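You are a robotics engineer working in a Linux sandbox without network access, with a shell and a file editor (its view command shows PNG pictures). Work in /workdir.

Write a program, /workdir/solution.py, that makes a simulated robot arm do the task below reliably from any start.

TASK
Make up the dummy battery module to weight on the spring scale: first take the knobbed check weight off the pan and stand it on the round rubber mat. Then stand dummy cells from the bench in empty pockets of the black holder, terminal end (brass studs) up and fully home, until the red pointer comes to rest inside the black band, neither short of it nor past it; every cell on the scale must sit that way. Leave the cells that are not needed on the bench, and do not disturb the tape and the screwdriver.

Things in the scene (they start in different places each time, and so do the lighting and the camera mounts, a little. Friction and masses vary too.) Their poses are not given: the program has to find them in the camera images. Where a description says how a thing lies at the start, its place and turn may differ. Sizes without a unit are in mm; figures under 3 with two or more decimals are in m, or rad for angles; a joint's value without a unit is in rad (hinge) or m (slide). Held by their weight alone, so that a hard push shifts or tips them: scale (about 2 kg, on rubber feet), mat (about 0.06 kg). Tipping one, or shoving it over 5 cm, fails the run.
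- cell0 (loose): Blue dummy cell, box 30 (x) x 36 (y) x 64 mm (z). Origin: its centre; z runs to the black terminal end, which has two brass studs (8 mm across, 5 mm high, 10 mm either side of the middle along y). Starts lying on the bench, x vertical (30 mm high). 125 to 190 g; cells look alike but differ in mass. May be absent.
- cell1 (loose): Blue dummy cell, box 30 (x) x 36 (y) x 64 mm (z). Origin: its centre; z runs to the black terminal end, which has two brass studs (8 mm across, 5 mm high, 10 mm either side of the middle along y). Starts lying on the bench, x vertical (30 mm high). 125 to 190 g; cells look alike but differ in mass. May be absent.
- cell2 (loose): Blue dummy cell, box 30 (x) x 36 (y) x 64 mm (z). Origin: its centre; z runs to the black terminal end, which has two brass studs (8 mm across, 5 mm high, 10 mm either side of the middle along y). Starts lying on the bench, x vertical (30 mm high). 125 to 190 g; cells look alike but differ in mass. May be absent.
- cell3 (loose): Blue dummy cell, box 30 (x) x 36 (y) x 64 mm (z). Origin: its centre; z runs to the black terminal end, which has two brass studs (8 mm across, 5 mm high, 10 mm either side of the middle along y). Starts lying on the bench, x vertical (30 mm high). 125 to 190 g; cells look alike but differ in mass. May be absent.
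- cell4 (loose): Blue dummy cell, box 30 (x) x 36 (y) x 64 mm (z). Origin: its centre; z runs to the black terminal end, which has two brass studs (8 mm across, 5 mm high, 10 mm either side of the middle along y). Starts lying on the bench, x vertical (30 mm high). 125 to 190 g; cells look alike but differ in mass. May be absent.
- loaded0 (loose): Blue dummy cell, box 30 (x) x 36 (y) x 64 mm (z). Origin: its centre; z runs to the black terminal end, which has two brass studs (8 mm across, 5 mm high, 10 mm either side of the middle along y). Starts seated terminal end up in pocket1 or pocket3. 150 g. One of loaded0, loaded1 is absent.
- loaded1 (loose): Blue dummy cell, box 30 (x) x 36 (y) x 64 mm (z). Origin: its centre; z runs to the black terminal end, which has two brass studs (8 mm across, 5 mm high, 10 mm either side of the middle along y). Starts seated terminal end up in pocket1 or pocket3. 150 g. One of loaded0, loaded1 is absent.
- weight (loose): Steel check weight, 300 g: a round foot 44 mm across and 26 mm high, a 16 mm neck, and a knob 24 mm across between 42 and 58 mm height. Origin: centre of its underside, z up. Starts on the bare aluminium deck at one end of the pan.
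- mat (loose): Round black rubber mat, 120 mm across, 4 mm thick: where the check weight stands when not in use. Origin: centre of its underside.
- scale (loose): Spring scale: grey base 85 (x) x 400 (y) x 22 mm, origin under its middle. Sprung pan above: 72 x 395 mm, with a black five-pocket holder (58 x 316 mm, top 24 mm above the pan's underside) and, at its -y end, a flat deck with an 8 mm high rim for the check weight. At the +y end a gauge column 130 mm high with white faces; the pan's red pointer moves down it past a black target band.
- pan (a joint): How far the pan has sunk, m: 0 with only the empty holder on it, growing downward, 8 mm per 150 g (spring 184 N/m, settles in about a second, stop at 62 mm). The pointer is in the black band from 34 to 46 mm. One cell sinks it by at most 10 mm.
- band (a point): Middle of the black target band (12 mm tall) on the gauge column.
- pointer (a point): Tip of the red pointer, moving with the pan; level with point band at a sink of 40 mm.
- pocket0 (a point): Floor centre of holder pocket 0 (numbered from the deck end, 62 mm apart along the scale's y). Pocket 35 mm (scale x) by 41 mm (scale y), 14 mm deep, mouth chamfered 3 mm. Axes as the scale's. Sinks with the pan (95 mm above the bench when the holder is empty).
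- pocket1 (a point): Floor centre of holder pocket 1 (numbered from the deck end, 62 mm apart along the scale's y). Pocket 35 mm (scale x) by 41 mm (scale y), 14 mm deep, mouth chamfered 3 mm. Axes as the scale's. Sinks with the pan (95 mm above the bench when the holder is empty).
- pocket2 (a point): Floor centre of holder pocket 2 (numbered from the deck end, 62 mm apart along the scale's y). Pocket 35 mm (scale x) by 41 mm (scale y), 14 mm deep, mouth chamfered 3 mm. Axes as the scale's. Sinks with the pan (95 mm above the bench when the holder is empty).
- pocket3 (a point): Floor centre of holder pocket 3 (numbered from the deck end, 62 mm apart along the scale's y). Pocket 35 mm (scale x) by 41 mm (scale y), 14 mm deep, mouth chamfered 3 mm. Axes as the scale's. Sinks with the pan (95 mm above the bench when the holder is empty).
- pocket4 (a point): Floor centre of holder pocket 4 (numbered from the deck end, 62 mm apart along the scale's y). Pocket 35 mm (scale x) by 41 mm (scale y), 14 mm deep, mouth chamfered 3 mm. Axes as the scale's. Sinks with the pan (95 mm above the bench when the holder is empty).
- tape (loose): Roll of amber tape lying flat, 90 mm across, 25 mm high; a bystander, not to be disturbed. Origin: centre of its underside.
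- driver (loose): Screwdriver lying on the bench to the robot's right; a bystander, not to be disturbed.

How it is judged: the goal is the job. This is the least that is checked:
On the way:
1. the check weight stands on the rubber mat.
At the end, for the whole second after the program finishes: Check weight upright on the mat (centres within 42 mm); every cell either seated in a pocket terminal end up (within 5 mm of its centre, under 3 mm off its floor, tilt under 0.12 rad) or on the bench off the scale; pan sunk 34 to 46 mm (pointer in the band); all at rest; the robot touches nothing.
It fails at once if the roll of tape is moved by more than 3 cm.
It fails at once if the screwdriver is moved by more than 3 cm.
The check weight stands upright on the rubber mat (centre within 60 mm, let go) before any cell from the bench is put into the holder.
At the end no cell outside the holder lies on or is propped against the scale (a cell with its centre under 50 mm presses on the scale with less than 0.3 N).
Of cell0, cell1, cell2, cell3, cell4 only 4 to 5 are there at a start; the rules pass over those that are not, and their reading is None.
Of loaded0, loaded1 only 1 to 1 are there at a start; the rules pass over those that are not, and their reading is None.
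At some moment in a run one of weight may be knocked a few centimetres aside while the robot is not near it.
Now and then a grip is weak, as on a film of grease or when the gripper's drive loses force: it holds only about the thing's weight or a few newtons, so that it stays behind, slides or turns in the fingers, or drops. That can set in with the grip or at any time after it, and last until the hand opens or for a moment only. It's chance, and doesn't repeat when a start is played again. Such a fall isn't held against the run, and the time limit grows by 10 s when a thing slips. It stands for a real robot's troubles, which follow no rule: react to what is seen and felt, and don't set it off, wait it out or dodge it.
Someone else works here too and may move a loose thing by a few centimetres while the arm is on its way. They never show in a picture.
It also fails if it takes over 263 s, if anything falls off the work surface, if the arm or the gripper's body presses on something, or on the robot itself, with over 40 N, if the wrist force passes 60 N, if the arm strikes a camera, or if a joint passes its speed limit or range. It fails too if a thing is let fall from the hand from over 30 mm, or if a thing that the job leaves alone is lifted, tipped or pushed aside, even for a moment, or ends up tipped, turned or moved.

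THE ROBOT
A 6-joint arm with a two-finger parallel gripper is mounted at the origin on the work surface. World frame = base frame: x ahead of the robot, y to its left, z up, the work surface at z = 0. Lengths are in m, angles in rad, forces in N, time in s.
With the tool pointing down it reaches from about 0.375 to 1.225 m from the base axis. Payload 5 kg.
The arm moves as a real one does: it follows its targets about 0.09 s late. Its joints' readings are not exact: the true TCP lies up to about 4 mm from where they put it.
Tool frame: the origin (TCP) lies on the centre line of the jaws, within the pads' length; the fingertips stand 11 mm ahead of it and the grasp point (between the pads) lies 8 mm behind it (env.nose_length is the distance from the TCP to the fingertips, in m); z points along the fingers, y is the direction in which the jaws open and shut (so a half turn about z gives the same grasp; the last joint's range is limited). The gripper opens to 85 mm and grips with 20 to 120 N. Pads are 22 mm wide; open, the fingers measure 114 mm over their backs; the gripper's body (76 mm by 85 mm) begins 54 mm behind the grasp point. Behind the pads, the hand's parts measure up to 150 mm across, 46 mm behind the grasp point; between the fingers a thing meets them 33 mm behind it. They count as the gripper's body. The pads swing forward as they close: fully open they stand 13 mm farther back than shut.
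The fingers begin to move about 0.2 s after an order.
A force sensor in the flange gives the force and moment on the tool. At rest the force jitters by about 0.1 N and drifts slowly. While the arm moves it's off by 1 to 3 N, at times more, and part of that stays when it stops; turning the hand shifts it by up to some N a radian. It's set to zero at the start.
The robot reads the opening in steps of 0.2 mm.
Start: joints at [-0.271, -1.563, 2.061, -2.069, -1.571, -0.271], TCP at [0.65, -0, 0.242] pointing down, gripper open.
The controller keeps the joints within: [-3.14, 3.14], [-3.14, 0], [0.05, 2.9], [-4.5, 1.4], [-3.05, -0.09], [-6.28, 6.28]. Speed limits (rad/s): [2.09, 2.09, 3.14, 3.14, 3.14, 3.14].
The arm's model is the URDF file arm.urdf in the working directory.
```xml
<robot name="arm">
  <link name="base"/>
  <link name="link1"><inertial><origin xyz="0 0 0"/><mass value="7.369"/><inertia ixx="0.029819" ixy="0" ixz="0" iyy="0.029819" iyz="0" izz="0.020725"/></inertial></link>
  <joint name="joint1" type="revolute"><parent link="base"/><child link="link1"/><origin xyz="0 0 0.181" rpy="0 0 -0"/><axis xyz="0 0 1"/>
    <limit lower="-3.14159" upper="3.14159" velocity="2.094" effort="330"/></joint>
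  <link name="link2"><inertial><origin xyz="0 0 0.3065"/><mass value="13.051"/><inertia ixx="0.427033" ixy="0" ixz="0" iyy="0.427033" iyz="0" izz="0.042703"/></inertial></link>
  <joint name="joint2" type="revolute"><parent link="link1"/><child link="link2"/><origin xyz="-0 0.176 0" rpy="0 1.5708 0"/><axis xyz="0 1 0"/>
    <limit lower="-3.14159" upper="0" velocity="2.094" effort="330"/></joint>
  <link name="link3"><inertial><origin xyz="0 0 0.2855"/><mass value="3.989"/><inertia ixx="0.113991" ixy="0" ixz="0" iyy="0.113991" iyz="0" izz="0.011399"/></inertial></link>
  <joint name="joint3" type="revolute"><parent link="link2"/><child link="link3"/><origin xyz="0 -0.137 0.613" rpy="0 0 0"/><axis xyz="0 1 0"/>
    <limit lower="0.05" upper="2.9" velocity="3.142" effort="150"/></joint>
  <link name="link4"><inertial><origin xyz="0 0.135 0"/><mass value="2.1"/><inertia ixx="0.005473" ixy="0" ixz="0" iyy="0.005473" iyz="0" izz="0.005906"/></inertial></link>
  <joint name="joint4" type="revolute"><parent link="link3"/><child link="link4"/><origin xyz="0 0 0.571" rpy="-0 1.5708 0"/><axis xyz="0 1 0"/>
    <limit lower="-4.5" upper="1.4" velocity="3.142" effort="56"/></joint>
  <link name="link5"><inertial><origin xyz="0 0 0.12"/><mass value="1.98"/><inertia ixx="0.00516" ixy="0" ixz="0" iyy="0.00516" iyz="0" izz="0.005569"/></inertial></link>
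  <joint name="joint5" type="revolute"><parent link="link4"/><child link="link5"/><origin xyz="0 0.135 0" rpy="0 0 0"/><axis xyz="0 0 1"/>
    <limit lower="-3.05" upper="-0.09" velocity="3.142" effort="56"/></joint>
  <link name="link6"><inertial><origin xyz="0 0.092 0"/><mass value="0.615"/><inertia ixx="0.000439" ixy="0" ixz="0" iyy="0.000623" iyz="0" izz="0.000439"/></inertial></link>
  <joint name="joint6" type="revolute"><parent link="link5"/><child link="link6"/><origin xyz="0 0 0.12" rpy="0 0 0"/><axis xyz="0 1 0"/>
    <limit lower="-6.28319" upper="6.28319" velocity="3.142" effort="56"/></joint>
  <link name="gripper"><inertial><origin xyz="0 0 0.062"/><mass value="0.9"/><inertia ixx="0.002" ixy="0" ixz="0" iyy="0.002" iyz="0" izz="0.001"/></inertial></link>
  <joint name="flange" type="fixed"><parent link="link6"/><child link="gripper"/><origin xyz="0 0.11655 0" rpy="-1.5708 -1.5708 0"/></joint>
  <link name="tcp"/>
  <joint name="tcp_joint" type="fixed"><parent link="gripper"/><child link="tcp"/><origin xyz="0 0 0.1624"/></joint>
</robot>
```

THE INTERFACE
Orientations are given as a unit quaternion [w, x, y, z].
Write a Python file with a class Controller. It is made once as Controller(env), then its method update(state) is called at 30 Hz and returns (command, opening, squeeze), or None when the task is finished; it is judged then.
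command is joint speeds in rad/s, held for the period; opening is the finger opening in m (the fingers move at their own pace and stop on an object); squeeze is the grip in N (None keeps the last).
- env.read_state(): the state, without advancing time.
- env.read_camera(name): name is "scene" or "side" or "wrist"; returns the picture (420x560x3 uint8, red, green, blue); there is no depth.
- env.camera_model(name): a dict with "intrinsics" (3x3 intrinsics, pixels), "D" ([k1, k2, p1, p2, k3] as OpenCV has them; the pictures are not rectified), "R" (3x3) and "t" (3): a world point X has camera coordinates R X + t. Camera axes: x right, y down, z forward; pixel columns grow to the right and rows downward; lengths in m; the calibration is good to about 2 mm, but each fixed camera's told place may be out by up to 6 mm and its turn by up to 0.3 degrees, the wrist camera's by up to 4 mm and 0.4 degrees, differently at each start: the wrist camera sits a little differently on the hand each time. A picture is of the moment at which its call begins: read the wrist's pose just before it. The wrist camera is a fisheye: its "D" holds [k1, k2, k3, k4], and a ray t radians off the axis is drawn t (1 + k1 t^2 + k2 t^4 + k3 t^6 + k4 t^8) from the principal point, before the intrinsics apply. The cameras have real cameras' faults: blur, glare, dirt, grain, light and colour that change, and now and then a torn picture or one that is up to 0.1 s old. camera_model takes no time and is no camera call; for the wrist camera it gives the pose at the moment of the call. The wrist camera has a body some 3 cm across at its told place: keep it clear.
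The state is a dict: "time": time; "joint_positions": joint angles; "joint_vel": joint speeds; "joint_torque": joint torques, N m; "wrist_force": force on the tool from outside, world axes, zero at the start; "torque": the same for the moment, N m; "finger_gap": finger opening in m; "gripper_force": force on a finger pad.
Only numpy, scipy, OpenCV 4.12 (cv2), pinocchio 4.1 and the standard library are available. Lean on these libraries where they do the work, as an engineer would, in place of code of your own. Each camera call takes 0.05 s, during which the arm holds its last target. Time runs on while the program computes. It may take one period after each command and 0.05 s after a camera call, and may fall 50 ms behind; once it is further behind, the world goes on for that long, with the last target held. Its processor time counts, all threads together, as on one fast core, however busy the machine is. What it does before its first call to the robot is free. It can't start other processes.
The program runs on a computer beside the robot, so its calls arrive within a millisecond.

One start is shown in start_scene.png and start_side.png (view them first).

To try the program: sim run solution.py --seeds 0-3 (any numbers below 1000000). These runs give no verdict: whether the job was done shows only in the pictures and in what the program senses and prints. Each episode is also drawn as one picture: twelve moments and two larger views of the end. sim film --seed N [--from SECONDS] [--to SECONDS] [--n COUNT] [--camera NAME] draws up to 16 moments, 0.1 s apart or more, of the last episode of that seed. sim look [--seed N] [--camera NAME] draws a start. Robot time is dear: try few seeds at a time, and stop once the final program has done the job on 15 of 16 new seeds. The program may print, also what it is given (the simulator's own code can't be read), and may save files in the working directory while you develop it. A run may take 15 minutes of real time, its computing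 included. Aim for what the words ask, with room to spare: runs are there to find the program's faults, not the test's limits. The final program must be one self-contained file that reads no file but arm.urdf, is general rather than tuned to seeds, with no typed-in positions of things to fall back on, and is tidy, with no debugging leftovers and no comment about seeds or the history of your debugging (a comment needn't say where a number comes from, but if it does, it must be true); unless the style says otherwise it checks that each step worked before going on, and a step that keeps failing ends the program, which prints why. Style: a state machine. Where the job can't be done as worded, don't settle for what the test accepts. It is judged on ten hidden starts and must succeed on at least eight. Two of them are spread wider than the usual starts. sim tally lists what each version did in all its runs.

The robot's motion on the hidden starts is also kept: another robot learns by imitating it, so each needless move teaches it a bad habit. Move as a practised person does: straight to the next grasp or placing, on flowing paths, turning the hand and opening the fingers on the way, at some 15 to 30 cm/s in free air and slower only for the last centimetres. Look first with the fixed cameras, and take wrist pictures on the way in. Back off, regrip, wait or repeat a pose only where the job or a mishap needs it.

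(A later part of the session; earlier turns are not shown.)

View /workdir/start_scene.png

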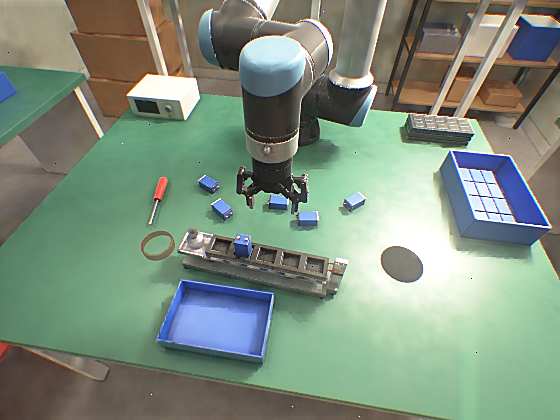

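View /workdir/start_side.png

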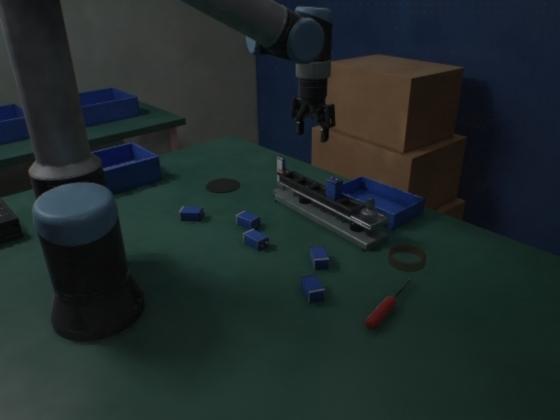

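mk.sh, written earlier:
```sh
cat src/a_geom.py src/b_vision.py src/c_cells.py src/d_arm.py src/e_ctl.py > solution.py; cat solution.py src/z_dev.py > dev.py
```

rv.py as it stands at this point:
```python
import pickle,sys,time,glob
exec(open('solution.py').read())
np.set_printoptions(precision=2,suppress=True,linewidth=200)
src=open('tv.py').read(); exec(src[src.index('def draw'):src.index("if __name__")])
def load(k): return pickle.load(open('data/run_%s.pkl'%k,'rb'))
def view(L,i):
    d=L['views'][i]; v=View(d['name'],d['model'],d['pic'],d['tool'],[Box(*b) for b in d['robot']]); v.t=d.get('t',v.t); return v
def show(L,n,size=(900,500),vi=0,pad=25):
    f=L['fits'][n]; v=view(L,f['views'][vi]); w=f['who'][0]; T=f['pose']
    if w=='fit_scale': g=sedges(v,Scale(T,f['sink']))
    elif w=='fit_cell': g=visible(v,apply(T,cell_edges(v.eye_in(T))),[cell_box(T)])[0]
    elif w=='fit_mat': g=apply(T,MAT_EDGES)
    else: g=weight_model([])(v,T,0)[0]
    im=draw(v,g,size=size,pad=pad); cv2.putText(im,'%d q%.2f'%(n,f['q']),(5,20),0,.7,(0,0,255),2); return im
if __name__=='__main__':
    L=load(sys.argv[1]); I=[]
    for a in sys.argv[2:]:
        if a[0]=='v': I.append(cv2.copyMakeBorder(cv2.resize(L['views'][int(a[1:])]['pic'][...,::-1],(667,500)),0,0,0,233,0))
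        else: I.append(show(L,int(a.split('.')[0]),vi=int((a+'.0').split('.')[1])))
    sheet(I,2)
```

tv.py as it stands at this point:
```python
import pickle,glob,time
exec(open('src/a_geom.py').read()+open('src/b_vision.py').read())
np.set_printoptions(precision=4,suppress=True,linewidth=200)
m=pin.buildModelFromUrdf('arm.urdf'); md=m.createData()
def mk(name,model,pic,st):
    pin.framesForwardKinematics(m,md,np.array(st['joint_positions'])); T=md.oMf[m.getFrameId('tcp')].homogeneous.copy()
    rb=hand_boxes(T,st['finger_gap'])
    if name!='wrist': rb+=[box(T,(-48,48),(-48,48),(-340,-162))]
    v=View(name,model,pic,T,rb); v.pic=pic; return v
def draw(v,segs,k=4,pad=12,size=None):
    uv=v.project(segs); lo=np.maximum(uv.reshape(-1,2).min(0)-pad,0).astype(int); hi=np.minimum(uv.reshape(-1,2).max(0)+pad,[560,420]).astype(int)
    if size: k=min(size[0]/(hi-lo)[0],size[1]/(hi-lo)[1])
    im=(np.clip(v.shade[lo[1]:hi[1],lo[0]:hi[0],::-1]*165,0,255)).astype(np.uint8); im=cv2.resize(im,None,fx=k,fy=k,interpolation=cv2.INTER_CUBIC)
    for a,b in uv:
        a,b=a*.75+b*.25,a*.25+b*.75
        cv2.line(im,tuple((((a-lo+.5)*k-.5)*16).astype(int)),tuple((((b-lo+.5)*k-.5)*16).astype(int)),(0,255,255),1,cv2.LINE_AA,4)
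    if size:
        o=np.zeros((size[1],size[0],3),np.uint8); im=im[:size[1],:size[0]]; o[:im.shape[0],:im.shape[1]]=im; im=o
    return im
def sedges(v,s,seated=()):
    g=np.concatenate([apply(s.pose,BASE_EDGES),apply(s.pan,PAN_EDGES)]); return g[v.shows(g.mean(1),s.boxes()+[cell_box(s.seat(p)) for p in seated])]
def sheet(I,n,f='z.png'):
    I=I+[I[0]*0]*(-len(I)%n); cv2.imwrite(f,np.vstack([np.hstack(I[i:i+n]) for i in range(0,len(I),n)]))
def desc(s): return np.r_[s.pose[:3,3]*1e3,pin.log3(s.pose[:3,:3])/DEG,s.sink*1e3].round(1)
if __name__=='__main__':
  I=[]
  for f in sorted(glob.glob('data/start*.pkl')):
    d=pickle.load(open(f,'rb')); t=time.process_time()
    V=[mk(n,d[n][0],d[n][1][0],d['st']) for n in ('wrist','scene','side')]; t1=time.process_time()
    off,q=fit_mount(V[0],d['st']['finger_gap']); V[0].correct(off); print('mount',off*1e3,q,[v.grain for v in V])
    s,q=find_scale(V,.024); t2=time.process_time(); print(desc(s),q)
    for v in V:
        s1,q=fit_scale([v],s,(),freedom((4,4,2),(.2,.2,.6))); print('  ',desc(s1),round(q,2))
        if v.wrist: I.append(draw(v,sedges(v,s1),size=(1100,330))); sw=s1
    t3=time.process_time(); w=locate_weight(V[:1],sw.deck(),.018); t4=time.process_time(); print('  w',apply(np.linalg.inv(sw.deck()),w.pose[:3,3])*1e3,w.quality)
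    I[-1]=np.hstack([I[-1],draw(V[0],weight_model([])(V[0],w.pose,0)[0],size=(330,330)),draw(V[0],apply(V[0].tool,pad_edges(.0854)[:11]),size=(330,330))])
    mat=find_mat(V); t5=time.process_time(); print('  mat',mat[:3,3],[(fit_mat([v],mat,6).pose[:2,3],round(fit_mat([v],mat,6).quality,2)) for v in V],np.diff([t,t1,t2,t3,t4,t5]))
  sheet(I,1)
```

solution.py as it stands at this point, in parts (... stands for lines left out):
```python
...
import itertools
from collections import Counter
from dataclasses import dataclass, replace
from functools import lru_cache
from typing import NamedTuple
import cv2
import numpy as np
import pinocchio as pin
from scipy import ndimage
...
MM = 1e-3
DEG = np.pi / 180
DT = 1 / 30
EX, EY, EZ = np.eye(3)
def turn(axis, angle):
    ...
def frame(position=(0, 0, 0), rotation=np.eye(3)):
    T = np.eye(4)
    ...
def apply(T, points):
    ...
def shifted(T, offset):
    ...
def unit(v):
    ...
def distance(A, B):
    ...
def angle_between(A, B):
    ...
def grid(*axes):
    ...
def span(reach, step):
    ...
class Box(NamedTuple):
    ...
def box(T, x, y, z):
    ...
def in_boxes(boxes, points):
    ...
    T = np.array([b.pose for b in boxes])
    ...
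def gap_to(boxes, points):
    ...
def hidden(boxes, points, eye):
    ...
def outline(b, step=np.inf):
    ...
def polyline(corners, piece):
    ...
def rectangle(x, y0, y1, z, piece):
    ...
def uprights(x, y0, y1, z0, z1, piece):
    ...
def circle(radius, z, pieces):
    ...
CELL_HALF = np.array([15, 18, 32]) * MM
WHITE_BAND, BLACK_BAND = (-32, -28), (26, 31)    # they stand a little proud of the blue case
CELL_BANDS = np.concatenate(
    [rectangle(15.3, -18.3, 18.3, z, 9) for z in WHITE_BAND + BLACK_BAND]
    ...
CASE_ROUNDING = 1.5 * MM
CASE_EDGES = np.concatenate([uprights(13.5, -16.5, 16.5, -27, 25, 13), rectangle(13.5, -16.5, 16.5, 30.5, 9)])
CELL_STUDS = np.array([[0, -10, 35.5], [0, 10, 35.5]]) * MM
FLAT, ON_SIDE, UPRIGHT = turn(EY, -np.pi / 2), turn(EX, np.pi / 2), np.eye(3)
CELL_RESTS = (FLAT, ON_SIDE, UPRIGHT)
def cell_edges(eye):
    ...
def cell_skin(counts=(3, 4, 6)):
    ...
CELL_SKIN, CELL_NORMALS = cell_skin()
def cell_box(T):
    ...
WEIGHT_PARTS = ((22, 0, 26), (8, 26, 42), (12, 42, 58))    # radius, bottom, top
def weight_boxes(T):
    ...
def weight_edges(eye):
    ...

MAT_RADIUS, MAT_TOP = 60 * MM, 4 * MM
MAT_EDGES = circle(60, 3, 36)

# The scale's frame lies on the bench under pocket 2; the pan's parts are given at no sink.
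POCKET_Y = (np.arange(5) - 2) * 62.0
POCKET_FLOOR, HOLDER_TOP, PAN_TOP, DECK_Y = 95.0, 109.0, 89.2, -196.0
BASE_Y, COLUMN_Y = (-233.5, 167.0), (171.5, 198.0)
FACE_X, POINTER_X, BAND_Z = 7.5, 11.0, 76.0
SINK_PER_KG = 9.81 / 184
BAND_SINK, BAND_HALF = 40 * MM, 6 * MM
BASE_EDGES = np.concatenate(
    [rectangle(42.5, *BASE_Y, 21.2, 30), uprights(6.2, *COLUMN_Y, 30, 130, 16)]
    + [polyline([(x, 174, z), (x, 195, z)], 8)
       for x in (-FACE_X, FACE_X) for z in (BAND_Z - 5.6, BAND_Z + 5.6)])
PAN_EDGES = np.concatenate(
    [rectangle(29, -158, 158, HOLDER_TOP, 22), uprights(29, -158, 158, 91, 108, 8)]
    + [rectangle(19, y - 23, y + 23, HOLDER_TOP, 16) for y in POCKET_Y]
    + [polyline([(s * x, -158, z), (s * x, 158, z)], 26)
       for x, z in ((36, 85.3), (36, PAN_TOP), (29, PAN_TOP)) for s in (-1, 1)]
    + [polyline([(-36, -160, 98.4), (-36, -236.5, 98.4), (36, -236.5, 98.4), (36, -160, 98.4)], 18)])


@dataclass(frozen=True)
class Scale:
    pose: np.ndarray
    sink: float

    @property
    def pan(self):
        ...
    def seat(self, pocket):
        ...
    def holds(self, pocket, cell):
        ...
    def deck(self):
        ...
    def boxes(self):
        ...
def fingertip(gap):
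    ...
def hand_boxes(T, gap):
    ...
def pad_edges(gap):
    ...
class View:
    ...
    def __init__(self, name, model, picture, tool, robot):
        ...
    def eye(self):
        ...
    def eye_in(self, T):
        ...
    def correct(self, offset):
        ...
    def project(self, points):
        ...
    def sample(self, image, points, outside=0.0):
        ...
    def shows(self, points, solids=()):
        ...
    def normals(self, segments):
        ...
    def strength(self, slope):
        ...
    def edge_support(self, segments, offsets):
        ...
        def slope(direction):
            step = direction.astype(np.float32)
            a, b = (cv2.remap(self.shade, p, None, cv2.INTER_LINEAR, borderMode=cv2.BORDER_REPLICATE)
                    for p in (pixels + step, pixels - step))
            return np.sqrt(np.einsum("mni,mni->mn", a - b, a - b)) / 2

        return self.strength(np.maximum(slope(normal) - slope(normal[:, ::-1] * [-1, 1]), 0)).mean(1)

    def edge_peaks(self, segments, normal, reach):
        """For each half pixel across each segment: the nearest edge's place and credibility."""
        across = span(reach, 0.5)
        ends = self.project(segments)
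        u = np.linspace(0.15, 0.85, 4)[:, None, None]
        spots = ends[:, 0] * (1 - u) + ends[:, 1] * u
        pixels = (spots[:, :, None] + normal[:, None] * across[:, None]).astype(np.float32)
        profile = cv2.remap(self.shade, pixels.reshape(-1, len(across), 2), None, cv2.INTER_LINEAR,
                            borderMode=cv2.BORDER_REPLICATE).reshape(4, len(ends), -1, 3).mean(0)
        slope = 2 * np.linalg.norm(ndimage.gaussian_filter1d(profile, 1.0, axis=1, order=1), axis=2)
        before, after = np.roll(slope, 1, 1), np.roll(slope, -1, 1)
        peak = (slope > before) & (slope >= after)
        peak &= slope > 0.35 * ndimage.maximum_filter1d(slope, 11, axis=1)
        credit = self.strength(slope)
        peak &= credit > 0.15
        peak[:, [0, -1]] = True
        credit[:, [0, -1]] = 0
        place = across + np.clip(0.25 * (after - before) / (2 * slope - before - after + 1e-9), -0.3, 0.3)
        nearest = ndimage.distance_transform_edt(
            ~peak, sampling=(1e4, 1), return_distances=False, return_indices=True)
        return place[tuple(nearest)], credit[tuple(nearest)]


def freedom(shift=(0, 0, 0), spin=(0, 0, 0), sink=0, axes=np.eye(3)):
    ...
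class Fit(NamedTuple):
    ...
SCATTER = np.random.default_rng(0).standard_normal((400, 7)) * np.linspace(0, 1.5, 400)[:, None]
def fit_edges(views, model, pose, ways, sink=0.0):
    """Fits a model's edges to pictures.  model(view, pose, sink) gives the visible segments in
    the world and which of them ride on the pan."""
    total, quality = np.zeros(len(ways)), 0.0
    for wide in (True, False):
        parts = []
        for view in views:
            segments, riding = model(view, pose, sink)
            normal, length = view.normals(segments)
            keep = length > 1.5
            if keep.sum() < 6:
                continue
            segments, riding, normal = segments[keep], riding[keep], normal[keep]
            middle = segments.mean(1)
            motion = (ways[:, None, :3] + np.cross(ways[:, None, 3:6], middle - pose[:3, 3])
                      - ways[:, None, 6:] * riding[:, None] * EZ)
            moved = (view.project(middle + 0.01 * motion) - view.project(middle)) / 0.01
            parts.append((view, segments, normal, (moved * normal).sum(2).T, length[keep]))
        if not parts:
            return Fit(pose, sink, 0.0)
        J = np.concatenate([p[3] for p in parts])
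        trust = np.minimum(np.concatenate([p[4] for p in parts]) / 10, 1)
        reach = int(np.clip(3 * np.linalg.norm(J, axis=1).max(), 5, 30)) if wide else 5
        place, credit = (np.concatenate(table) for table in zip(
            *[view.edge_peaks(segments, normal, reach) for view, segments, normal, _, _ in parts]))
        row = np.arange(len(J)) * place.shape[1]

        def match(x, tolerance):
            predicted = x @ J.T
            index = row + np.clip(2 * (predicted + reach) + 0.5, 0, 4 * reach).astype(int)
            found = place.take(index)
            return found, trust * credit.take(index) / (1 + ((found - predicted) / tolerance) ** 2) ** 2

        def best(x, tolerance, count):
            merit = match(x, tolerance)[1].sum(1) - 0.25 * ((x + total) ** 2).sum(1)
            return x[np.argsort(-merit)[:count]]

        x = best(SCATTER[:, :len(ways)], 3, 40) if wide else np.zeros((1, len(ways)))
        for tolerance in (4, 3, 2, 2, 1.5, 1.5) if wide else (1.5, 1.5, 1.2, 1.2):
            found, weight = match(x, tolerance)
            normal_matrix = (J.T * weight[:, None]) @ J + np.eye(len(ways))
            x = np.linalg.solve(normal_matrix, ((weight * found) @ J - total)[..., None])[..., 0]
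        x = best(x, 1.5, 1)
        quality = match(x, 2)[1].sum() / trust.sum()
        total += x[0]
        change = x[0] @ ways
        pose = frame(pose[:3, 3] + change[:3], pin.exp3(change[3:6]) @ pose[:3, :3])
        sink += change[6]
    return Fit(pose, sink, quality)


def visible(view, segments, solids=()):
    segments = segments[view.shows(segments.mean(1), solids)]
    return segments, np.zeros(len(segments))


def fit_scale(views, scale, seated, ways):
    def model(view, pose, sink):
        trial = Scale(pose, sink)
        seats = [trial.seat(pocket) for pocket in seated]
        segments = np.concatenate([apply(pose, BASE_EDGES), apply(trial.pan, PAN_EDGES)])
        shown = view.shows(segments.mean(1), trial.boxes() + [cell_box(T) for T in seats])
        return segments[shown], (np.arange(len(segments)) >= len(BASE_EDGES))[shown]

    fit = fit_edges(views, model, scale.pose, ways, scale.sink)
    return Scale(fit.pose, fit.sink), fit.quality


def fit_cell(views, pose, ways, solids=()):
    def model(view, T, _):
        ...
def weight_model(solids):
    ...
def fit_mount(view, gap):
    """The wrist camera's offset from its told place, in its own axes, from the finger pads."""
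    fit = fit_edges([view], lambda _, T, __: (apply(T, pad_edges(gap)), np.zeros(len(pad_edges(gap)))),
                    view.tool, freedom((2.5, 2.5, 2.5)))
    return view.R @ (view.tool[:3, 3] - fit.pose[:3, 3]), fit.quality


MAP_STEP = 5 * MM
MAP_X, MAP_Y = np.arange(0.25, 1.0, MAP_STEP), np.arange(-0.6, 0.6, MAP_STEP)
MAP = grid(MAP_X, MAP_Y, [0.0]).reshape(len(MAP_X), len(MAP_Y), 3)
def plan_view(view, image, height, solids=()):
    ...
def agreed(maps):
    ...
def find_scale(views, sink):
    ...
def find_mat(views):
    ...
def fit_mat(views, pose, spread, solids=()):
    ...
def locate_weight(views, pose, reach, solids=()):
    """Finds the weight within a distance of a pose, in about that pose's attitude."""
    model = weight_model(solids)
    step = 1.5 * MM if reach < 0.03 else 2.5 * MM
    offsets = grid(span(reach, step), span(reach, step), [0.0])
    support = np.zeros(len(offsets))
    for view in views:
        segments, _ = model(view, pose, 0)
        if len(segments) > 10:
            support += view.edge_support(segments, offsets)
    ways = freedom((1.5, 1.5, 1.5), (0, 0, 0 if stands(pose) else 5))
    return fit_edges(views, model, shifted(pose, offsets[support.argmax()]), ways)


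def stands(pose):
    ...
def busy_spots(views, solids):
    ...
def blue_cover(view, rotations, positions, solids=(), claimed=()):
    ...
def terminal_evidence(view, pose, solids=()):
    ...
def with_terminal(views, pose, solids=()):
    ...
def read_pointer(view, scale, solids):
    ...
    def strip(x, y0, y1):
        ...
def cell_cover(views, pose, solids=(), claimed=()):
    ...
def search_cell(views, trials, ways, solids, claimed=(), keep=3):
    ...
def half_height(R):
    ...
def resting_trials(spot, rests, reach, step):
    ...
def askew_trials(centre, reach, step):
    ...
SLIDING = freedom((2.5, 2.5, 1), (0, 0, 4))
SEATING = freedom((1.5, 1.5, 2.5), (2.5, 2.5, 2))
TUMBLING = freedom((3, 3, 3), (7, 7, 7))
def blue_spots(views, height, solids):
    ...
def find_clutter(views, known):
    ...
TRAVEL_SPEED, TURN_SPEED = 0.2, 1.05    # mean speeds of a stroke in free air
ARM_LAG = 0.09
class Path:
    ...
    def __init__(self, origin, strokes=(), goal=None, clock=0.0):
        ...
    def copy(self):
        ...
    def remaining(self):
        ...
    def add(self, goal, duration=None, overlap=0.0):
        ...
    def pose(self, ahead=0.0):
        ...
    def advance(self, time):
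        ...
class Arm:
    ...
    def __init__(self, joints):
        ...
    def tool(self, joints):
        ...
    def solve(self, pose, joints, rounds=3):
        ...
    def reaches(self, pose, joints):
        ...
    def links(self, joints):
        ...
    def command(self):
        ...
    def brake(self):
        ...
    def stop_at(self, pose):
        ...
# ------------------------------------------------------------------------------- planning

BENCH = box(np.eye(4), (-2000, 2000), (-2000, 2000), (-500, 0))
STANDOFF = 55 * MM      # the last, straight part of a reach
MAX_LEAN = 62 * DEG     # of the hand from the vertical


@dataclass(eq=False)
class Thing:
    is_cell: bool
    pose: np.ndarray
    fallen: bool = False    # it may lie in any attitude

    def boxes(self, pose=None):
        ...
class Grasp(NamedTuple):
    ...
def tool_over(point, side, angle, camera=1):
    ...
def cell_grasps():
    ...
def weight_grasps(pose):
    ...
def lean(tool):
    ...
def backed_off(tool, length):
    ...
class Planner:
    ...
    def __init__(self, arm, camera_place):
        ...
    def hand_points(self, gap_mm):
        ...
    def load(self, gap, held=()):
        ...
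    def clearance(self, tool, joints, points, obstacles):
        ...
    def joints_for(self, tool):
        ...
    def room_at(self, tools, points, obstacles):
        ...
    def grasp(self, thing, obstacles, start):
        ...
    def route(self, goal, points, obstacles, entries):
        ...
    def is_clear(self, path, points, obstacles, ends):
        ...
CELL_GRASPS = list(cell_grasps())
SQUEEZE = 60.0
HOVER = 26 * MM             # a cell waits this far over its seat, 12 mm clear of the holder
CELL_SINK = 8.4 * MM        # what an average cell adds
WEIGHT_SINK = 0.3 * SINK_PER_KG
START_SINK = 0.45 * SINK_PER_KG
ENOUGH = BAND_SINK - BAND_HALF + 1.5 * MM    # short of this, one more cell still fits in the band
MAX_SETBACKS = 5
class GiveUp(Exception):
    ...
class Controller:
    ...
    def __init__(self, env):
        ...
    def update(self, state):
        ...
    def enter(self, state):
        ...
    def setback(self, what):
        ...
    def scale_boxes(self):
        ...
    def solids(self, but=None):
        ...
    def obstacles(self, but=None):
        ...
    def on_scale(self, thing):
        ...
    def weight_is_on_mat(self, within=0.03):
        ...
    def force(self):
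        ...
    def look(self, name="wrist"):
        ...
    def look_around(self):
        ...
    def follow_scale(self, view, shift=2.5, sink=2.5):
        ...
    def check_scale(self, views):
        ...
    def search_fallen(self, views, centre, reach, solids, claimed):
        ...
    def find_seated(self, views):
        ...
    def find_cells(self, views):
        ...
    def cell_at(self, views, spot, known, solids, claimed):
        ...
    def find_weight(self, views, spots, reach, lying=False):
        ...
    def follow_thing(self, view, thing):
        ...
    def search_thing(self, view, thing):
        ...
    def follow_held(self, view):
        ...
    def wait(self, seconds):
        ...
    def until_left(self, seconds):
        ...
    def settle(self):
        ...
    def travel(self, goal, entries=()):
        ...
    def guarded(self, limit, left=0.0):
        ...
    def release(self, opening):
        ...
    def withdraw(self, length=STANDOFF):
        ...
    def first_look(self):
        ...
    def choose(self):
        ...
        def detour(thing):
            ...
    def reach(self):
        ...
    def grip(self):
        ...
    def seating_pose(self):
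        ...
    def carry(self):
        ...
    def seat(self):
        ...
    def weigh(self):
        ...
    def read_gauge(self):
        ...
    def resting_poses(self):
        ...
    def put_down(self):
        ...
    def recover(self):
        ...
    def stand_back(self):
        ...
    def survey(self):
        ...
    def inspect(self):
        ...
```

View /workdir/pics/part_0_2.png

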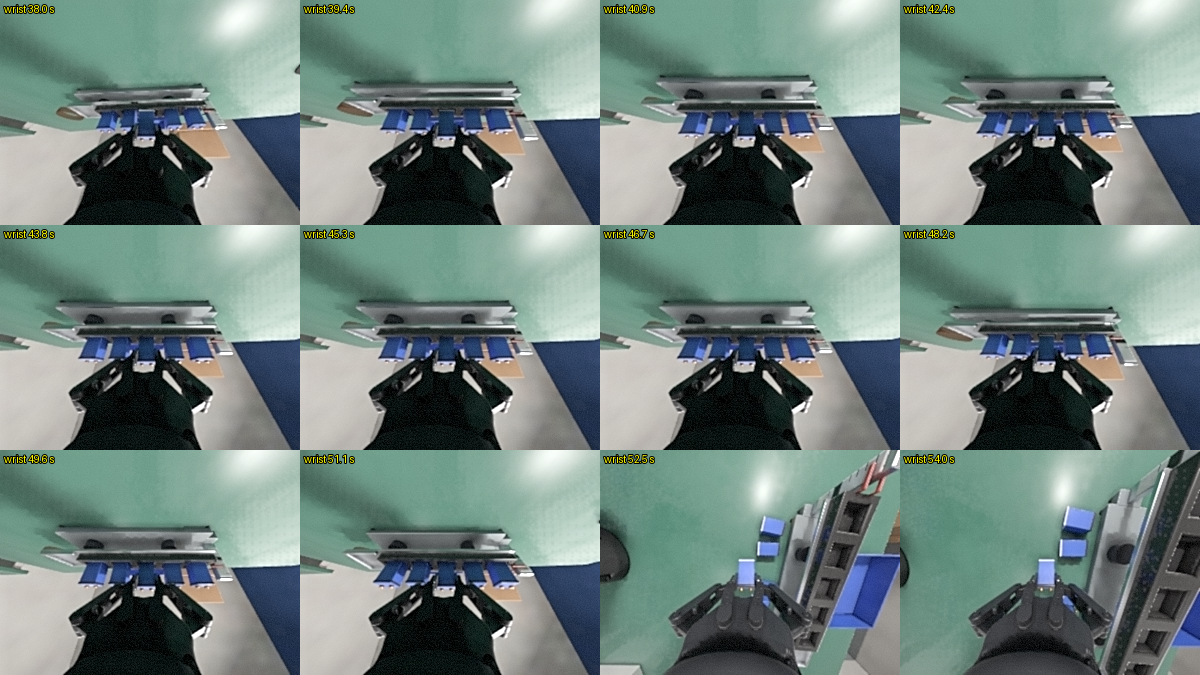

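```bash
cd /workdir; sim film --seed 2 --from 49.8 --to 52.8 --n 16 --camera side; python3 - <<'E'
import pickle,io
E
```

View /workdir/pics/film_11_2.png

```text
picture: /workdir/pics/part_1_2.png
```

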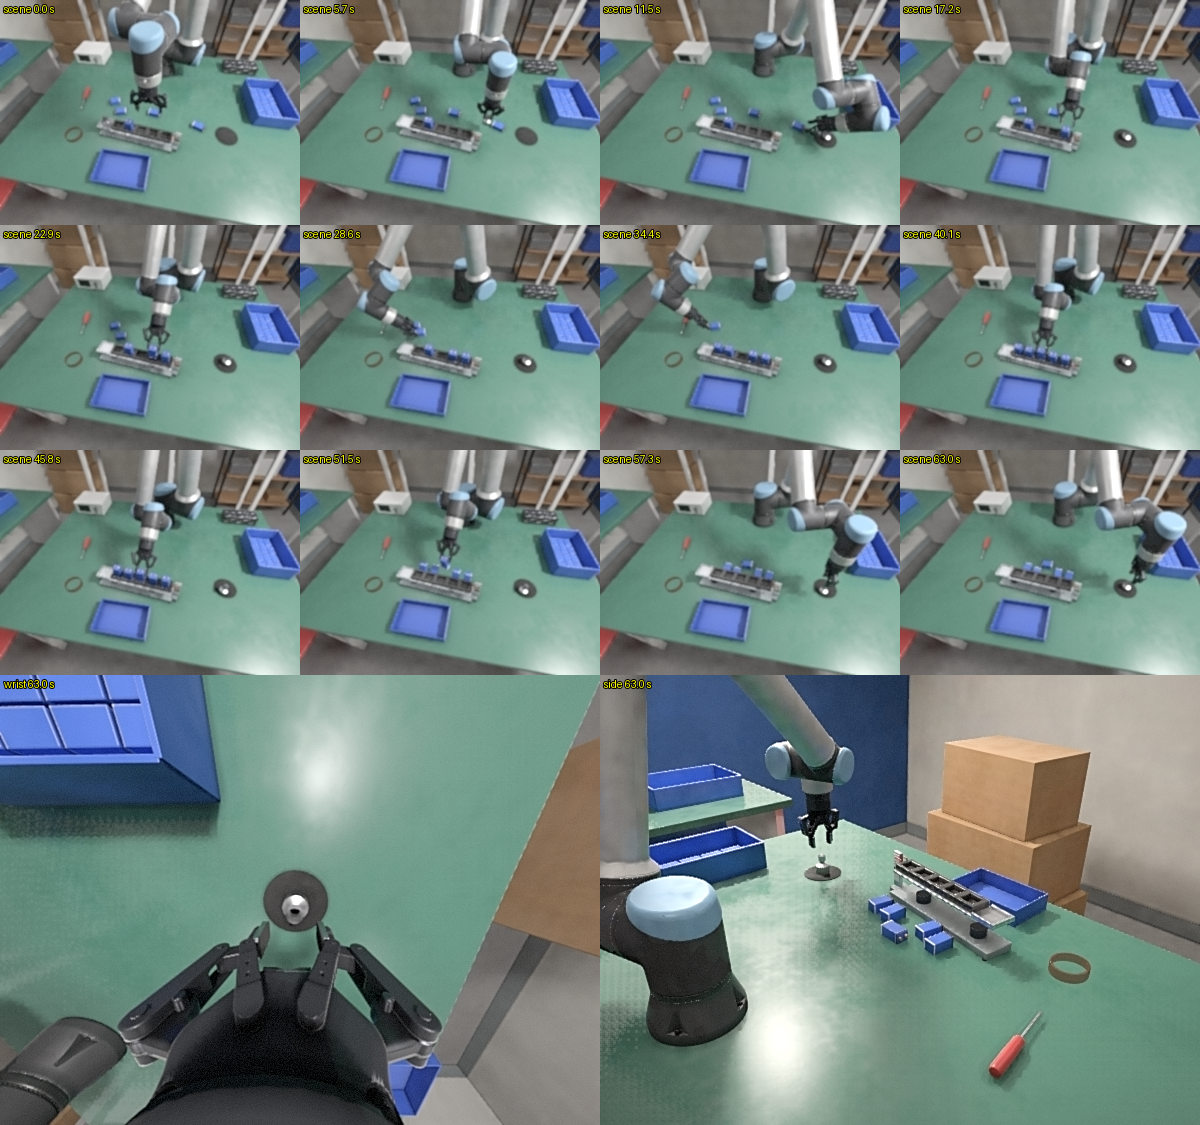

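View /workdir/pics/part_1_2.png

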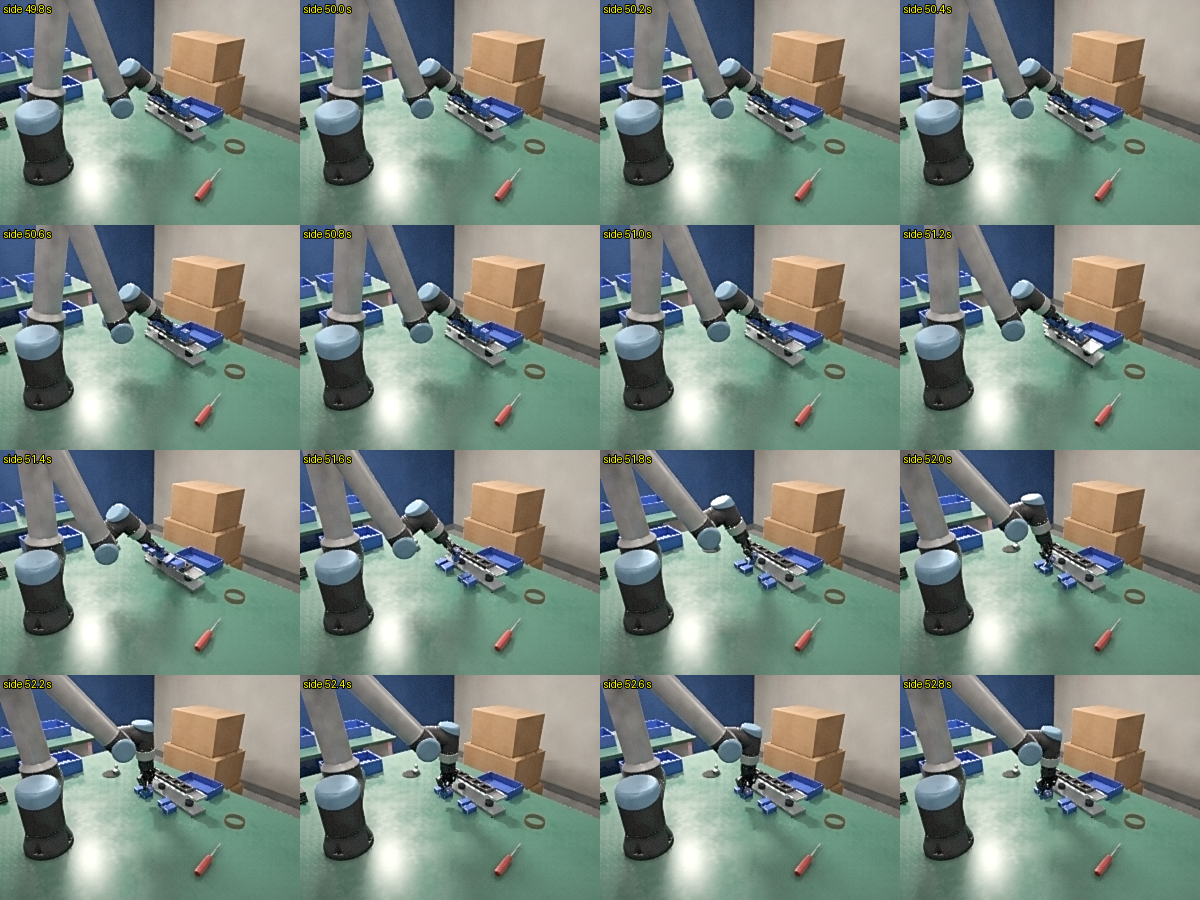

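```bash
cd /workdir; cat > t8.py <<'E'
from rv import *
import collections,re
def items(keys):
    out=[]
    for k in keys:
        L=pickle.load(open('data/%s.pkl'%k,'rb')); 
        try: txt=open('data/%s.txt'%k).read().split('\n')
        except: continue
        seated=[]; st={}
        for l in txt:
            m=re.search(r'> \w+ seated (\[.*?\])',l)
            if m: seated=eval(m.group(1))
            m=re.search(r'fit#(\d+) fit_scale/follow_scale',l)
            if m: st[int(m.group(1))]=list(seated)
        for n,se in st.items():
            f=L['fits'][n]; v=view(L,f['views'][0]); d=L['views'][f['views'][0]]
            out.append(dict(k=k,n=n,v=v,f=f,seated=se,anchor=L['fits'][9]['pose'],time=d['time']))
    return out
if __name__=='__main__':
  IT=items(['run_97168','run_19730']); S=collections.defaultdict(list)
  G={'base near':(polyline([(-42.5,-230,21.2),(-42.5,165,21.2)],30),0,-EZ),'base foot':(polyline([(-42.5,-230,0),(-42.5,165,0)],30),0,EZ),'base far':(polyline([(42.5,-230,21.2),(42.5,165,21.2)],30),0,EX),
  'base end':(polyline([(-42.5,-233.5,21.2),(42.5,-233.5,21.2)],20),0,-EY),
  'p0':(polyline([(-36,-158,85.3),(-36,158,85.3)],26),1,-EZ),'p1':(polyline([(-36,-158,89.2),(-36,158,89.2)],26),1,-EZ),'hb':(polyline([(-29,-158,89.2),(-29,158,89.2)],26),1,EZ),'ht':(polyline([(-29,-158,109),(-29,158,109)],26),1,-EZ),'hf':(polyline([(29,-158,109),(29,158,109)],26),1,-EX),
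  'hup-':(polyline([(-29,-158,91),(-29,-158,108)],8),1,EY),'hup+':(polyline([(-29,158,91),(-29,158,108)],8),1,-EY),'hend-':(polyline([(-29,-158,109),(29,-158,109)],15),1,EY),'hend+':(polyline([(-29,158,109),(29,158,109)],15),1,-EY),
  'mn':(np.concatenate([polyline([(-19,y-23,109),(-19,y+23,109)],16) for y in POCKET_Y]),1,EX),'mf':(np.concatenate([polyline([(19,y-23,109),(19,y+23,109)],16) for y in POCKET_Y]),1,-EX),
  'm-':(np.concatenate([polyline([(-19,y-23,109),(19,y-23,109)],16) for y in POCKET_Y]),1,EY),'m+':(np.concatenate([polyline([(-19,y+23,109),(19,y+23,109)],16) for y in POCKET_Y]),1,-EY),
  'rim n':(polyline([(-36,-160,98.4),(-36,-236,98.4)],18),1,-EZ),'rim f':(polyline([(36,-160,98.4),(36,-236,98.4)],18),1,EX),'rim e':(polyline([(-36,-236.5,98.4),(36,-236.5,98.4)],18),1,-EY),'deck bot':(polyline([(-36,-160,85.3),(-36,-236,85.3)],18),1,-EZ),
  'col':(uprights(6.2,*COLUMN_Y,30,130,16),0,EY),'bl':(polyline([(-7.5,174,70.4),(-7.5,195,70.4)],8),0,EZ),'bh':(polyline([(-7.5,174,81.6),(-7.5,195,81.6)],8),0,-EZ)}
  for it in IT:
    v=it['v']; sc=Scale(it['f']['pose'],it['f']['sink'])
    for k,(g,r,dk) in G.items():
        T=sc.pan if r else sc.pose; g=apply(T,g); g=g[v.shows(g.mean(1),sc.boxes()+[cell_box(sc.seat(p)) for p in it['seated']])]
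        if len(g)<1: continue
        n,l=v.normals(g); pl,cr=v.edge_peaks(g,n,5); sgn=np.sign(((v.project(g.mean(1)+T[:3,:3]@dk*MM)-v.project(g.mean(1)))*n).sum(1))
        uv=v.project(g.mean(1))+n*pl[:,10:11]; lum=v.shade.mean(2)
        f=lambda p: ndimage.map_coordinates(lum,p.T[::-1],order=1,mode='nearest')
        S[k]+=list(zip(pl[:,10]*sgn,cr[:,10],(f(uv-n)-f(uv+n))*sgn))
  for k,a in S.items():
    a=np.array(a); ok=(abs(a[:,0])<2.5)&(a[:,1]>.4); print('%-9s n=%4d found %.2f offset %.2f sd %.2f darker-as-said %.2f'%(k,len(a),ok.mean(),np.median(a[ok,0]),a[ok,0].std(),(a[ok,2]>0).mean()))
E
python3 t8.py
```

```text
base near n= 543 found 1.00 offset 0.01 sd 0.46 darker-as-said 1.00
base foot n= 546 found 0.97 offset -0.97 sd 0.96 darker-as-said 0.98
base end  n= 104 found 0.89 offset 0.93 sd 1.17 darker-as-said 0.59
p0        n= 503 found 0.95 offset -0.16 sd 0.68 darker-as-said 0.90
p1        n= 503 found 0.88 offset -0.06 sd 0.96 darker-as-said 0.80
hb        n= 504 found 0.77 offset -0.30 sd 1.42 darker-as-said 0.85
ht        n= 501 found 0.98 offset 0.42 sd 0.99 darker-as-said 0.83
hf        n= 274 found 0.88 offset 0.46 sd 0.73 darker-as-said 0.86
hup-      n=  81 found 0.98 offset 1.32 sd 0.78 darker-as-said 1.00
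hup+      n=  79 found 0.81 offset 0.67 sd 1.29 darker-as-said 0.80
hend-     n= 153 found 0.97 offset -0.15 sd 0.79 darker-as-said 1.00
hend+     n=  98 found 0.97 offset 0.10 sd 1.13 darker-as-said 0.76
mn        n= 630 found 0.95 offset 0.31 sd 0.99 darker-as-said 0.74
mf        n= 316 found 0.77 offset -0.05 sd 1.20 darker-as-said 0.85
m-        n= 374 found 0.94 offset 0.34 sd 0.96 darker-as-said 0.87
m+        n= 303 found 0.96 offset 0.12 sd 1.00 darker-as-said 0.85
rim f     n= 133 found 0.95 offset 0.45 sd 0.98 darker-as-said 0.89
rim e     n= 149 found 0.99 offset 0.26 sd 0.73 darker-as-said 0.95
deck bot  n= 141 found 0.87 offset -0.40 sd 0.81 darker-as-said 0.62
col       n= 505 found 0.90 offset -0.26 sd 0.87 darker-as-said 0.63
bl        n=  93 found 0.90 offset 1.14 sd 1.07 darker-as-said 1.00
bh        n= 114 found 1.00 offset 0.47 sd 0.51 darker-as-said 1.00
rim n     n= 136 found 0.95 offset 0.19 sd 0.59 darker-as-said 0.99
```

```bash
cd /workdir; cat > ed.py <<'E'
def sub(s,a,b):
    assert s.count(a)==1,(a,s.count(a)); return s.replace(a,b)
def between(s,a,b,new):
    i=s.index(a); j=s.index(b,i) if b else len(s); return s[:i]+new+s[j:]
class F:
    def __init__(s,n): s.n='src/%s.py'%n; s.s=open(s.n).read()
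    def sub(s,a,b): s.s=sub(s.s,a,b); return s
    def between(s,a,b,n): s.s=between(s.s,a,b,n); return s
    def save(s): open(s.n,'w').write(s.s)
E
python3 - <<'E'
from ed import *
f=F('a_geom')
f.between("BASE_EDGES = ","@dataclass",'''

class Edges(NamedTuple):
    segments: np.ndarray
    riding: np.ndarray    # which of them sink with the pan
    darker: np.ndarray    # for each, a direction in which the picture darkens, or zeros

    def where(self, keep):
        return Edges(*(part[keep] for part in self))


def plain(segments):
    return Edges(segments, np.zeros(len(segments)), np.zeros((len(segments), 3)))


def scale_edges():
    """The scale's edges for an eye on its -x side."""
    either = 0 * EX
    base = [([(-42.5, y, 21.5) for y in BASE_Y], 30, -EZ), ([(42.5, y, 21.5) for y in BASE_Y], 30, either),
            ([(-42.5, y, -0.3) for y in BASE_Y], 30, EZ),
            *[([(-42.5, y, 21.5), (42.5, y, 21.5)], 20, either) for y in BASE_Y],
            *[([(x, y, 30), (x, y, 130)], 16, either) for x in (-6.2, 6.2) for y in COLUMN_Y],
            *[([(-FACE_X, y, BAND_Z - 5.3 * s) for y in (174, 195)], 8, s * EZ) for s in (-1, 1)]]
    pan = [([(x, -158, z), (x, 158, z)], 26, darker) for x, z, darker in (
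        (-36, 85.4, -EZ), (-36, PAN_TOP, -EZ), (-29, PAN_TOP, EZ), (-29, 108.7, -EZ),
        (28.7, HOLDER_TOP, -EX), (36, PAN_TOP, either))]
    pan += [([(-36, -160, 98.4), (-36, -236.5, 98.4)], 18, -EZ), ([(36, -160, 98.4), (36, -236.5, 98.4)], 18, EX),
            ([(-36, -236.5, 98.4), (36, -236.5, 98.4)], 18, -EY)]
    for s in (-1, 1):
        pan += [([(-29, s * 158, HOLDER_TOP), (29, s * 158, HOLDER_TOP)], 15, -s * EY),
                ([(-29, s * 157.3, 91), (-29, s * 157.3, 108)], 8, -s * EY)]
        for y in POCKET_Y:
            pan += [([(s * 19, y - 23, HOLDER_TOP), (s * 19, y + 23, HOLDER_TOP)], 16, -s * EX),
                    ([(-19, y + s * 22.8, HOLDER_TOP), (19, y + s * 22.8, HOLDER_TOP)], 13, -s * EY)]
    return Edges(*map(np.array, zip(*[
        (segment, riding, darker) for riding, lines in enumerate((base, pan))
        for corners, piece, darker in lines for segment in polyline(corners, piece)])))


SCALE_EDGES = scale_edges()


''').sub("(-233.5, 167.0)","(-234.0, 167.0)").sub("11.0, 76.0","11.0, 76.4")
f.s=f.s.replace("(0, 21.2)","(0, 21.5)"); f.save()
f=F('b_vision')
f.sub("def edge_peaks(self, segments, normal, reach):","def edge_peaks(self, edges, normal, reach):").sub("        ends = self.project(segments)\n","        ends = self.project(edges.segments)\n")
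f.sub("        slope = 2 * np.linalg.norm(ndimage.gaussian_filter1d(profile, 1.0, axis=1, order=1), axis=2)\n","""        change = 2 * ndimage.gaussian_filter1d(profile, 1.0, axis=1, order=1)
        middle = edges.segments.mean(1)
        darker = ((self.project(middle + MM * edges.darker) - self.project(middle)) * normal).sum(1)
        unlike = change.sum(2) * darker[:, None] > 0
        slope = np.linalg.norm(change, axis=2) * np.where(unlike, 0.3, 1)
""").sub("credit = self.strength(slope)\n","credit = self.strength(slope) * np.where(unlike, 0.4, 1)\n")
f.sub("gives the visible segments in\n    the world and which of them ride on the pan.","gives the visible Edges\n    in the world.")
f.between("            segments, riding = model(","            motion = (",'''            edges = model(view, pose, sink)
            normal, length = view.normals(edges.segments)
            keep = length > 1.5
            if keep.sum() < 6:
                continue
            edges, normal = edges.where(keep), normal[keep]
            middle = edges.segments.mean(1)
''').sub("* riding[:, None] * EZ","* edges.riding[:, None] * EZ").sub("parts.append((view, segments,","parts.append((view, edges,").sub("view.edge_peaks(segments, normal, reach) for view, segments,","view.edge_peaks(edges, normal, reach) for view, edges,")
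f.between("    segments = segments[view.shows(segments.mean(1), solids)]","    fit = fit_edges(views, model, scale.pose",'''    return plain(segments[view.shows(segments.mean(1), solids)])


def fit_scale(views, scale, seated, ways):
    def model(view, pose, sink):
        trial, eye = Scale(pose, sink), view.eye_in(pose)
        mirror = np.array([-np.sign(eye[0]), 1, 1])
        segments, riding, darker = SCALE_EDGES
        segments = apply(pose, segments * mirror - sink * riding[:, None, None] * EZ)
        darker = (darker * mirror) @ pose[:3, :3].T * (abs(eye[0]) > 0.1)
        solids = trial.boxes() + [cell_box(trial.seat(pocket)) for pocket in seated]
        return Edges(segments, riding, darker).where(view.shows(segments.mean(1), solids))

''')
f.between("    fit = fit_edges([view], lambda _, T, __","    return view.R @",'''    fit = fit_edges([view], lambda _, T, __: plain(apply(T, pad_edges(gap))), view.tool, freedom((2.5, 2.5, 2.5)))
''').sub("segments, _ = model(view, pose, 0)","segments = model(view, pose, 0).segments")
f.save()
s=open('rv.py').read()
s=s.replace("def load(k)","def sedges(v,s,seated=()):\n    g=apply(s.pose,SCALE_EDGES.segments*[-np.sign(v.eye_in(s.pose)[0]),1,1]-s.sink*SCALE_EDGES.riding[:,None,None]*EZ); return g[v.shows(g.mean(1),s.boxes())]\ndef load(k)")
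open('rv.py','w').write(s)
E
sh mk.sh; cat > t9.py <<'E'
from t8 import *
IT=items(['run_97168','run_19730']); rng=np.random.default_rng(0)
for it in IT:
    v=it['v']; s0=it['f']['sink']; R=[]
    if abs(v.tool[2,2])>.9: continue
    g=v.robot[2]; 
    held=np.linalg.norm(v.robot[2].pose[:3,3]-v.robot[6].pose[:3,3])<.0445
    if held: v.robot+= [cell_box(v.tool@np.linalg.inv(tool_over(np.array([7,0,12])*MM,EX,45*DEG)))]
    for k in range(5):
        sc,q=fit_scale([v],Scale(shifted(it['anchor'],rng.normal(size=3)*1.2*MM),s0+rng.normal()*2*MM),it['seated'],freedom((2.5,2.5,2),(.2,.2,.5),2.5)); 
        R.append(np.r_[sc.pan[:3,3]*1e3,sc.sink*1e3,q])
    R=np.array(R); s=np.median(R[:,3])*MM
    wrong=[fit_scale([v],Scale(it['anchor'],s+d*MM),it['seated'],freedom((2,2,1.5),(.2,.2,.5),2)) for d in(-13,13)]
    r=read_pointer(v,sc,sc.boxes()[3:]+[cell_box(sc.seat(p)) for p in it['seated']])
    print(it['n'],len(it['seated']),int(held),np.median(R,0),'ptp',np.ptp(R,0)[:4],'wrong',[(round(w.sink*1e3-s*1e3),round(float(q),2)) for w,q in wrong],r and round(r*1e3,1))
E
OMP_NUM_THREADS=1 python3 t9.py
```

```text
50 1 1 [660.34 -26.02  -5.33   6.7    0.62] ptp [0.22 0.06 0.09 0.46] wrong [(-3, 0.54), (18, 0.37)] 8.8
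52 1 1 [660.44 -26.08  -5.37   6.59   0.62] ptp [0.36 0.07 0.15 0.52] wrong [(-3, 0.53), (5, 0.41)] 8.8
53 1 1 [660.13 -25.61 -13.42  14.27   0.59] ptp [0.6  0.4  0.32 0.43] wrong [(-13, 0.36), (18, 0.35)] 16.5
54 1 0 [660.17 -25.72 -12.77  13.27   0.58] ptp [0.43 0.39 0.27 0.39] wrong [(-6, 0.4), (18, 0.35)] 16.0
61 2 1 [659.6  -26.95 -13.54  13.28   0.64] ptp [0.32 0.16 0.16 0.8 ] wrong [(-6, 0.41), (4, 0.4)] None
63 2 1 [659.73 -26.97 -13.49  12.96   0.65] ptp [0.25 0.16 0.15 0.43] wrong [(-8, 0.35), (5, 0.41)] None
64 2 1 [659.31 -26.26 -21.92  21.48   0.58] ptp [0.34 0.11 0.11 0.35] wrong [(-7, 0.33), (4, 0.39)] None
65 2 0 [659.3  -26.47 -21.81  21.05   0.57] ptp [0.38 0.19 0.13 0.47] wrong [(-9, 0.32), (4, 0.37)] 23.5
394 3 1 [658.17 -26.45 -23.19  21.93   0.62] ptp [0.47 0.34 0.37 0.36] wrong [(-9, 0.35), (8, 0.41)] None
396 3 1 [657.98 -26.41 -23.17  22.09   0.6 ] ptp [0.43 0.23 0.28 0.39] wrong [(-9, 0.36), (7, 0.42)] None
397 3 1 [657.56 -25.82 -32.34  31.15   0.6 ] ptp [0.21 0.09 0.02 0.26] wrong [(-14, 0.33), (6, 0.37)] None
398 3 0 [657.9  -25.92 -30.56  28.95   0.56] ptp [0.37 0.26 0.29 0.37] wrong [(-14, 0.29), (6, 0.37)] None
405 4 1 [658.84 -26.57 -29.84  29.43   0.63] ptp [0.09 0.06 0.03 0.14] wrong [(-9, 0.36), (19, 0.33)] None
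407 4 1 [658.87 -26.4  -29.69  29.09   0.64] ptp [0.36 0.34 0.18 0.42] wrong [(-9, 0.34), (11, 0.36)] None
408 4 1 [658.72 -26.58 -38.67  37.69   0.59] ptp [0.54 0.3  0.26 0.14] wrong [(-8, 0.33), (6, 0.37)] 39.0
409 4 0 [659.1  -26.69 -40.29  38.74   0.57] ptp [2.54 0.12 0.94 3.05] wrong [(-8, 0.3), (9, 0.37)] 39.0
411 4 0 [659.52 -27.38 -39.62  38.69   0.67] ptp [0.11 0.18 0.14 0.09] wrong [(-8, 0.38), (18, 0.38)] 39.5
412 4 0 [659.22 -27.28 -39.34  38.69   0.65] ptp [0.34 0.15 0.23 0.19] wrong [(-8, 0.38), (18, 0.4)] 39.5
413 4 0 [659.28 -27.19 -39.45  38.62   0.65] ptp [0.41 0.15 0.19 0.22] wrong [(-8, 0.38), (18, 0.41)] 39.5
50 1 1 [608.46  -6.81  -5.06   6.94   0.67] ptp [0.11 0.03 0.04 0.17] wrong [(-12, 0.45), (18, 0.44)] 8.2
52 1 1 [608.48  -6.87  -5.14   7.05   0.66] ptp [0.03 0.06 0.05 0.13] wrong [(-12, 0.46), (16, 0.39)] 8.2
53 1 1 [608.18  -6.65 -13.26  14.92   0.62] ptp [0.35 0.1  0.09 0.28] wrong [(-11, 0.47), (13, 0.43)] 16.2
54 1 0 [608.37  -6.68 -12.85  14.42   0.62] ptp [0.14 0.15 0.07 0.29] wrong [(-10, 0.47), (13, 0.42)] 15.8
61 2 1 [607.93  -7.75 -13.95  13.86   0.68] ptp [0.22 0.14 0.09 0.61] wrong [(-12, 0.39), (7, 0.43)] None
63 2 1 [608.1   -7.59 -13.92  13.67   0.68] ptp [0.11 0.14 0.12 0.16] wrong [(-11, 0.4), (4, 0.48)] None
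64 2 1 [607.56  -8.12 -39.76  39.54   0.68] ptp [0.23 0.1  0.11 0.23] wrong [(-11, 0.41), (5, 0.48)] 40.5
66 2 1 [607.63  -8.17 -14.04  14.48   0.68] ptp [0.17 0.11 0.06 0.62] wrong [(-7, 0.47), (14, 0.4)] 15.8
68 2 1 [607.76  -8.18 -14.03  14.3    0.69] ptp [0.26 0.15 0.04 0.45] wrong [(-6, 0.46), (14, 0.38)] 15.8
69 2 1 [607.27  -7.52 -22.55  22.42   0.61] ptp [0.19 0.18 0.11 0.31] wrong [(-9, 0.41), (4, 0.44)] None
70 2 0 [607.26  -7.72 -23.84  23.41   0.62] ptp [0.13 0.15 0.08 0.17] wrong [(-12, 0.38), (4, 0.47)] 25.0
77 3 1 [605.91  -7.56 -24.39  23.71   0.66] ptp [0.38 0.12 0.26 0.4 ] wrong [(-12, 0.37), (5, 0.5)] None
79 3 1 [606.07  -7.55 -24.52  23.71   0.64] ptp [0.3  0.06 0.09 0.36] wrong [(-10, 0.36), (6, 0.46)] None
81 3 1 [605.92  -7.53 -24.32  23.59   0.65] ptp [0.27 0.14 0.25 0.21] wrong [(-11, 0.37), (5, 0.44)] None
82 3 1 [604.88  -7.19 -32.68  32.42   0.63] ptp [0.65 2.14 0.52 0.29] wrong [(-11, 0.36), (15, 0.33)] None
83 3 0 [604.39  -6.93 -33.86  34.15   0.63] ptp [1.2  0.22 0.73 0.48] wrong [(-11, 0.36), (13, 0.34)] None
262 4 1 [606.96  -7.72 -33.43  32.85   0.64] ptp [0.31 0.13 0.17 0.38] wrong [(-11, 0.4), (16, 0.39)] 34.0
264 4 1 [607.07  -7.64 -33.49  32.83   0.65] ptp [0.16 0.06 0.07 0.21] wrong [(-11, 0.41), (17, 0.39)] 34.0
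265 4 1 [607.34  -7.87 -43.82  42.61   0.63] ptp [0.4  0.95 0.28 0.27] wrong [(-9, 0.41), (16, 0.4)] 43.0
266 4 0 [607.09  -7.56 -43.54  42.55   0.63] ptp [0.38 0.22 0.25 0.05] wrong [(-11, 0.37), (15, 0.37)] 42.2
478 5 0 [607.47  -8.06 -42.83  42.11   0.72] ptp [0.16 0.1  0.09 0.16] wrong [(-10, 0.5), (17, 0.46)] 42.8
479 5 0 [607.24  -7.99 -42.79  42.14   0.74] ptp [0.22 0.06 0.08 0.1 ] wrong [(-10, 0.47), (17, 0.45)] 42.8
480 5 0 [607.46  -8.08 -42.89  42.13   0.73] ptp [0.19 0.12 0.1  0.12] wrong [(-10, 0.5), (16, 0.47)] 42.8
```

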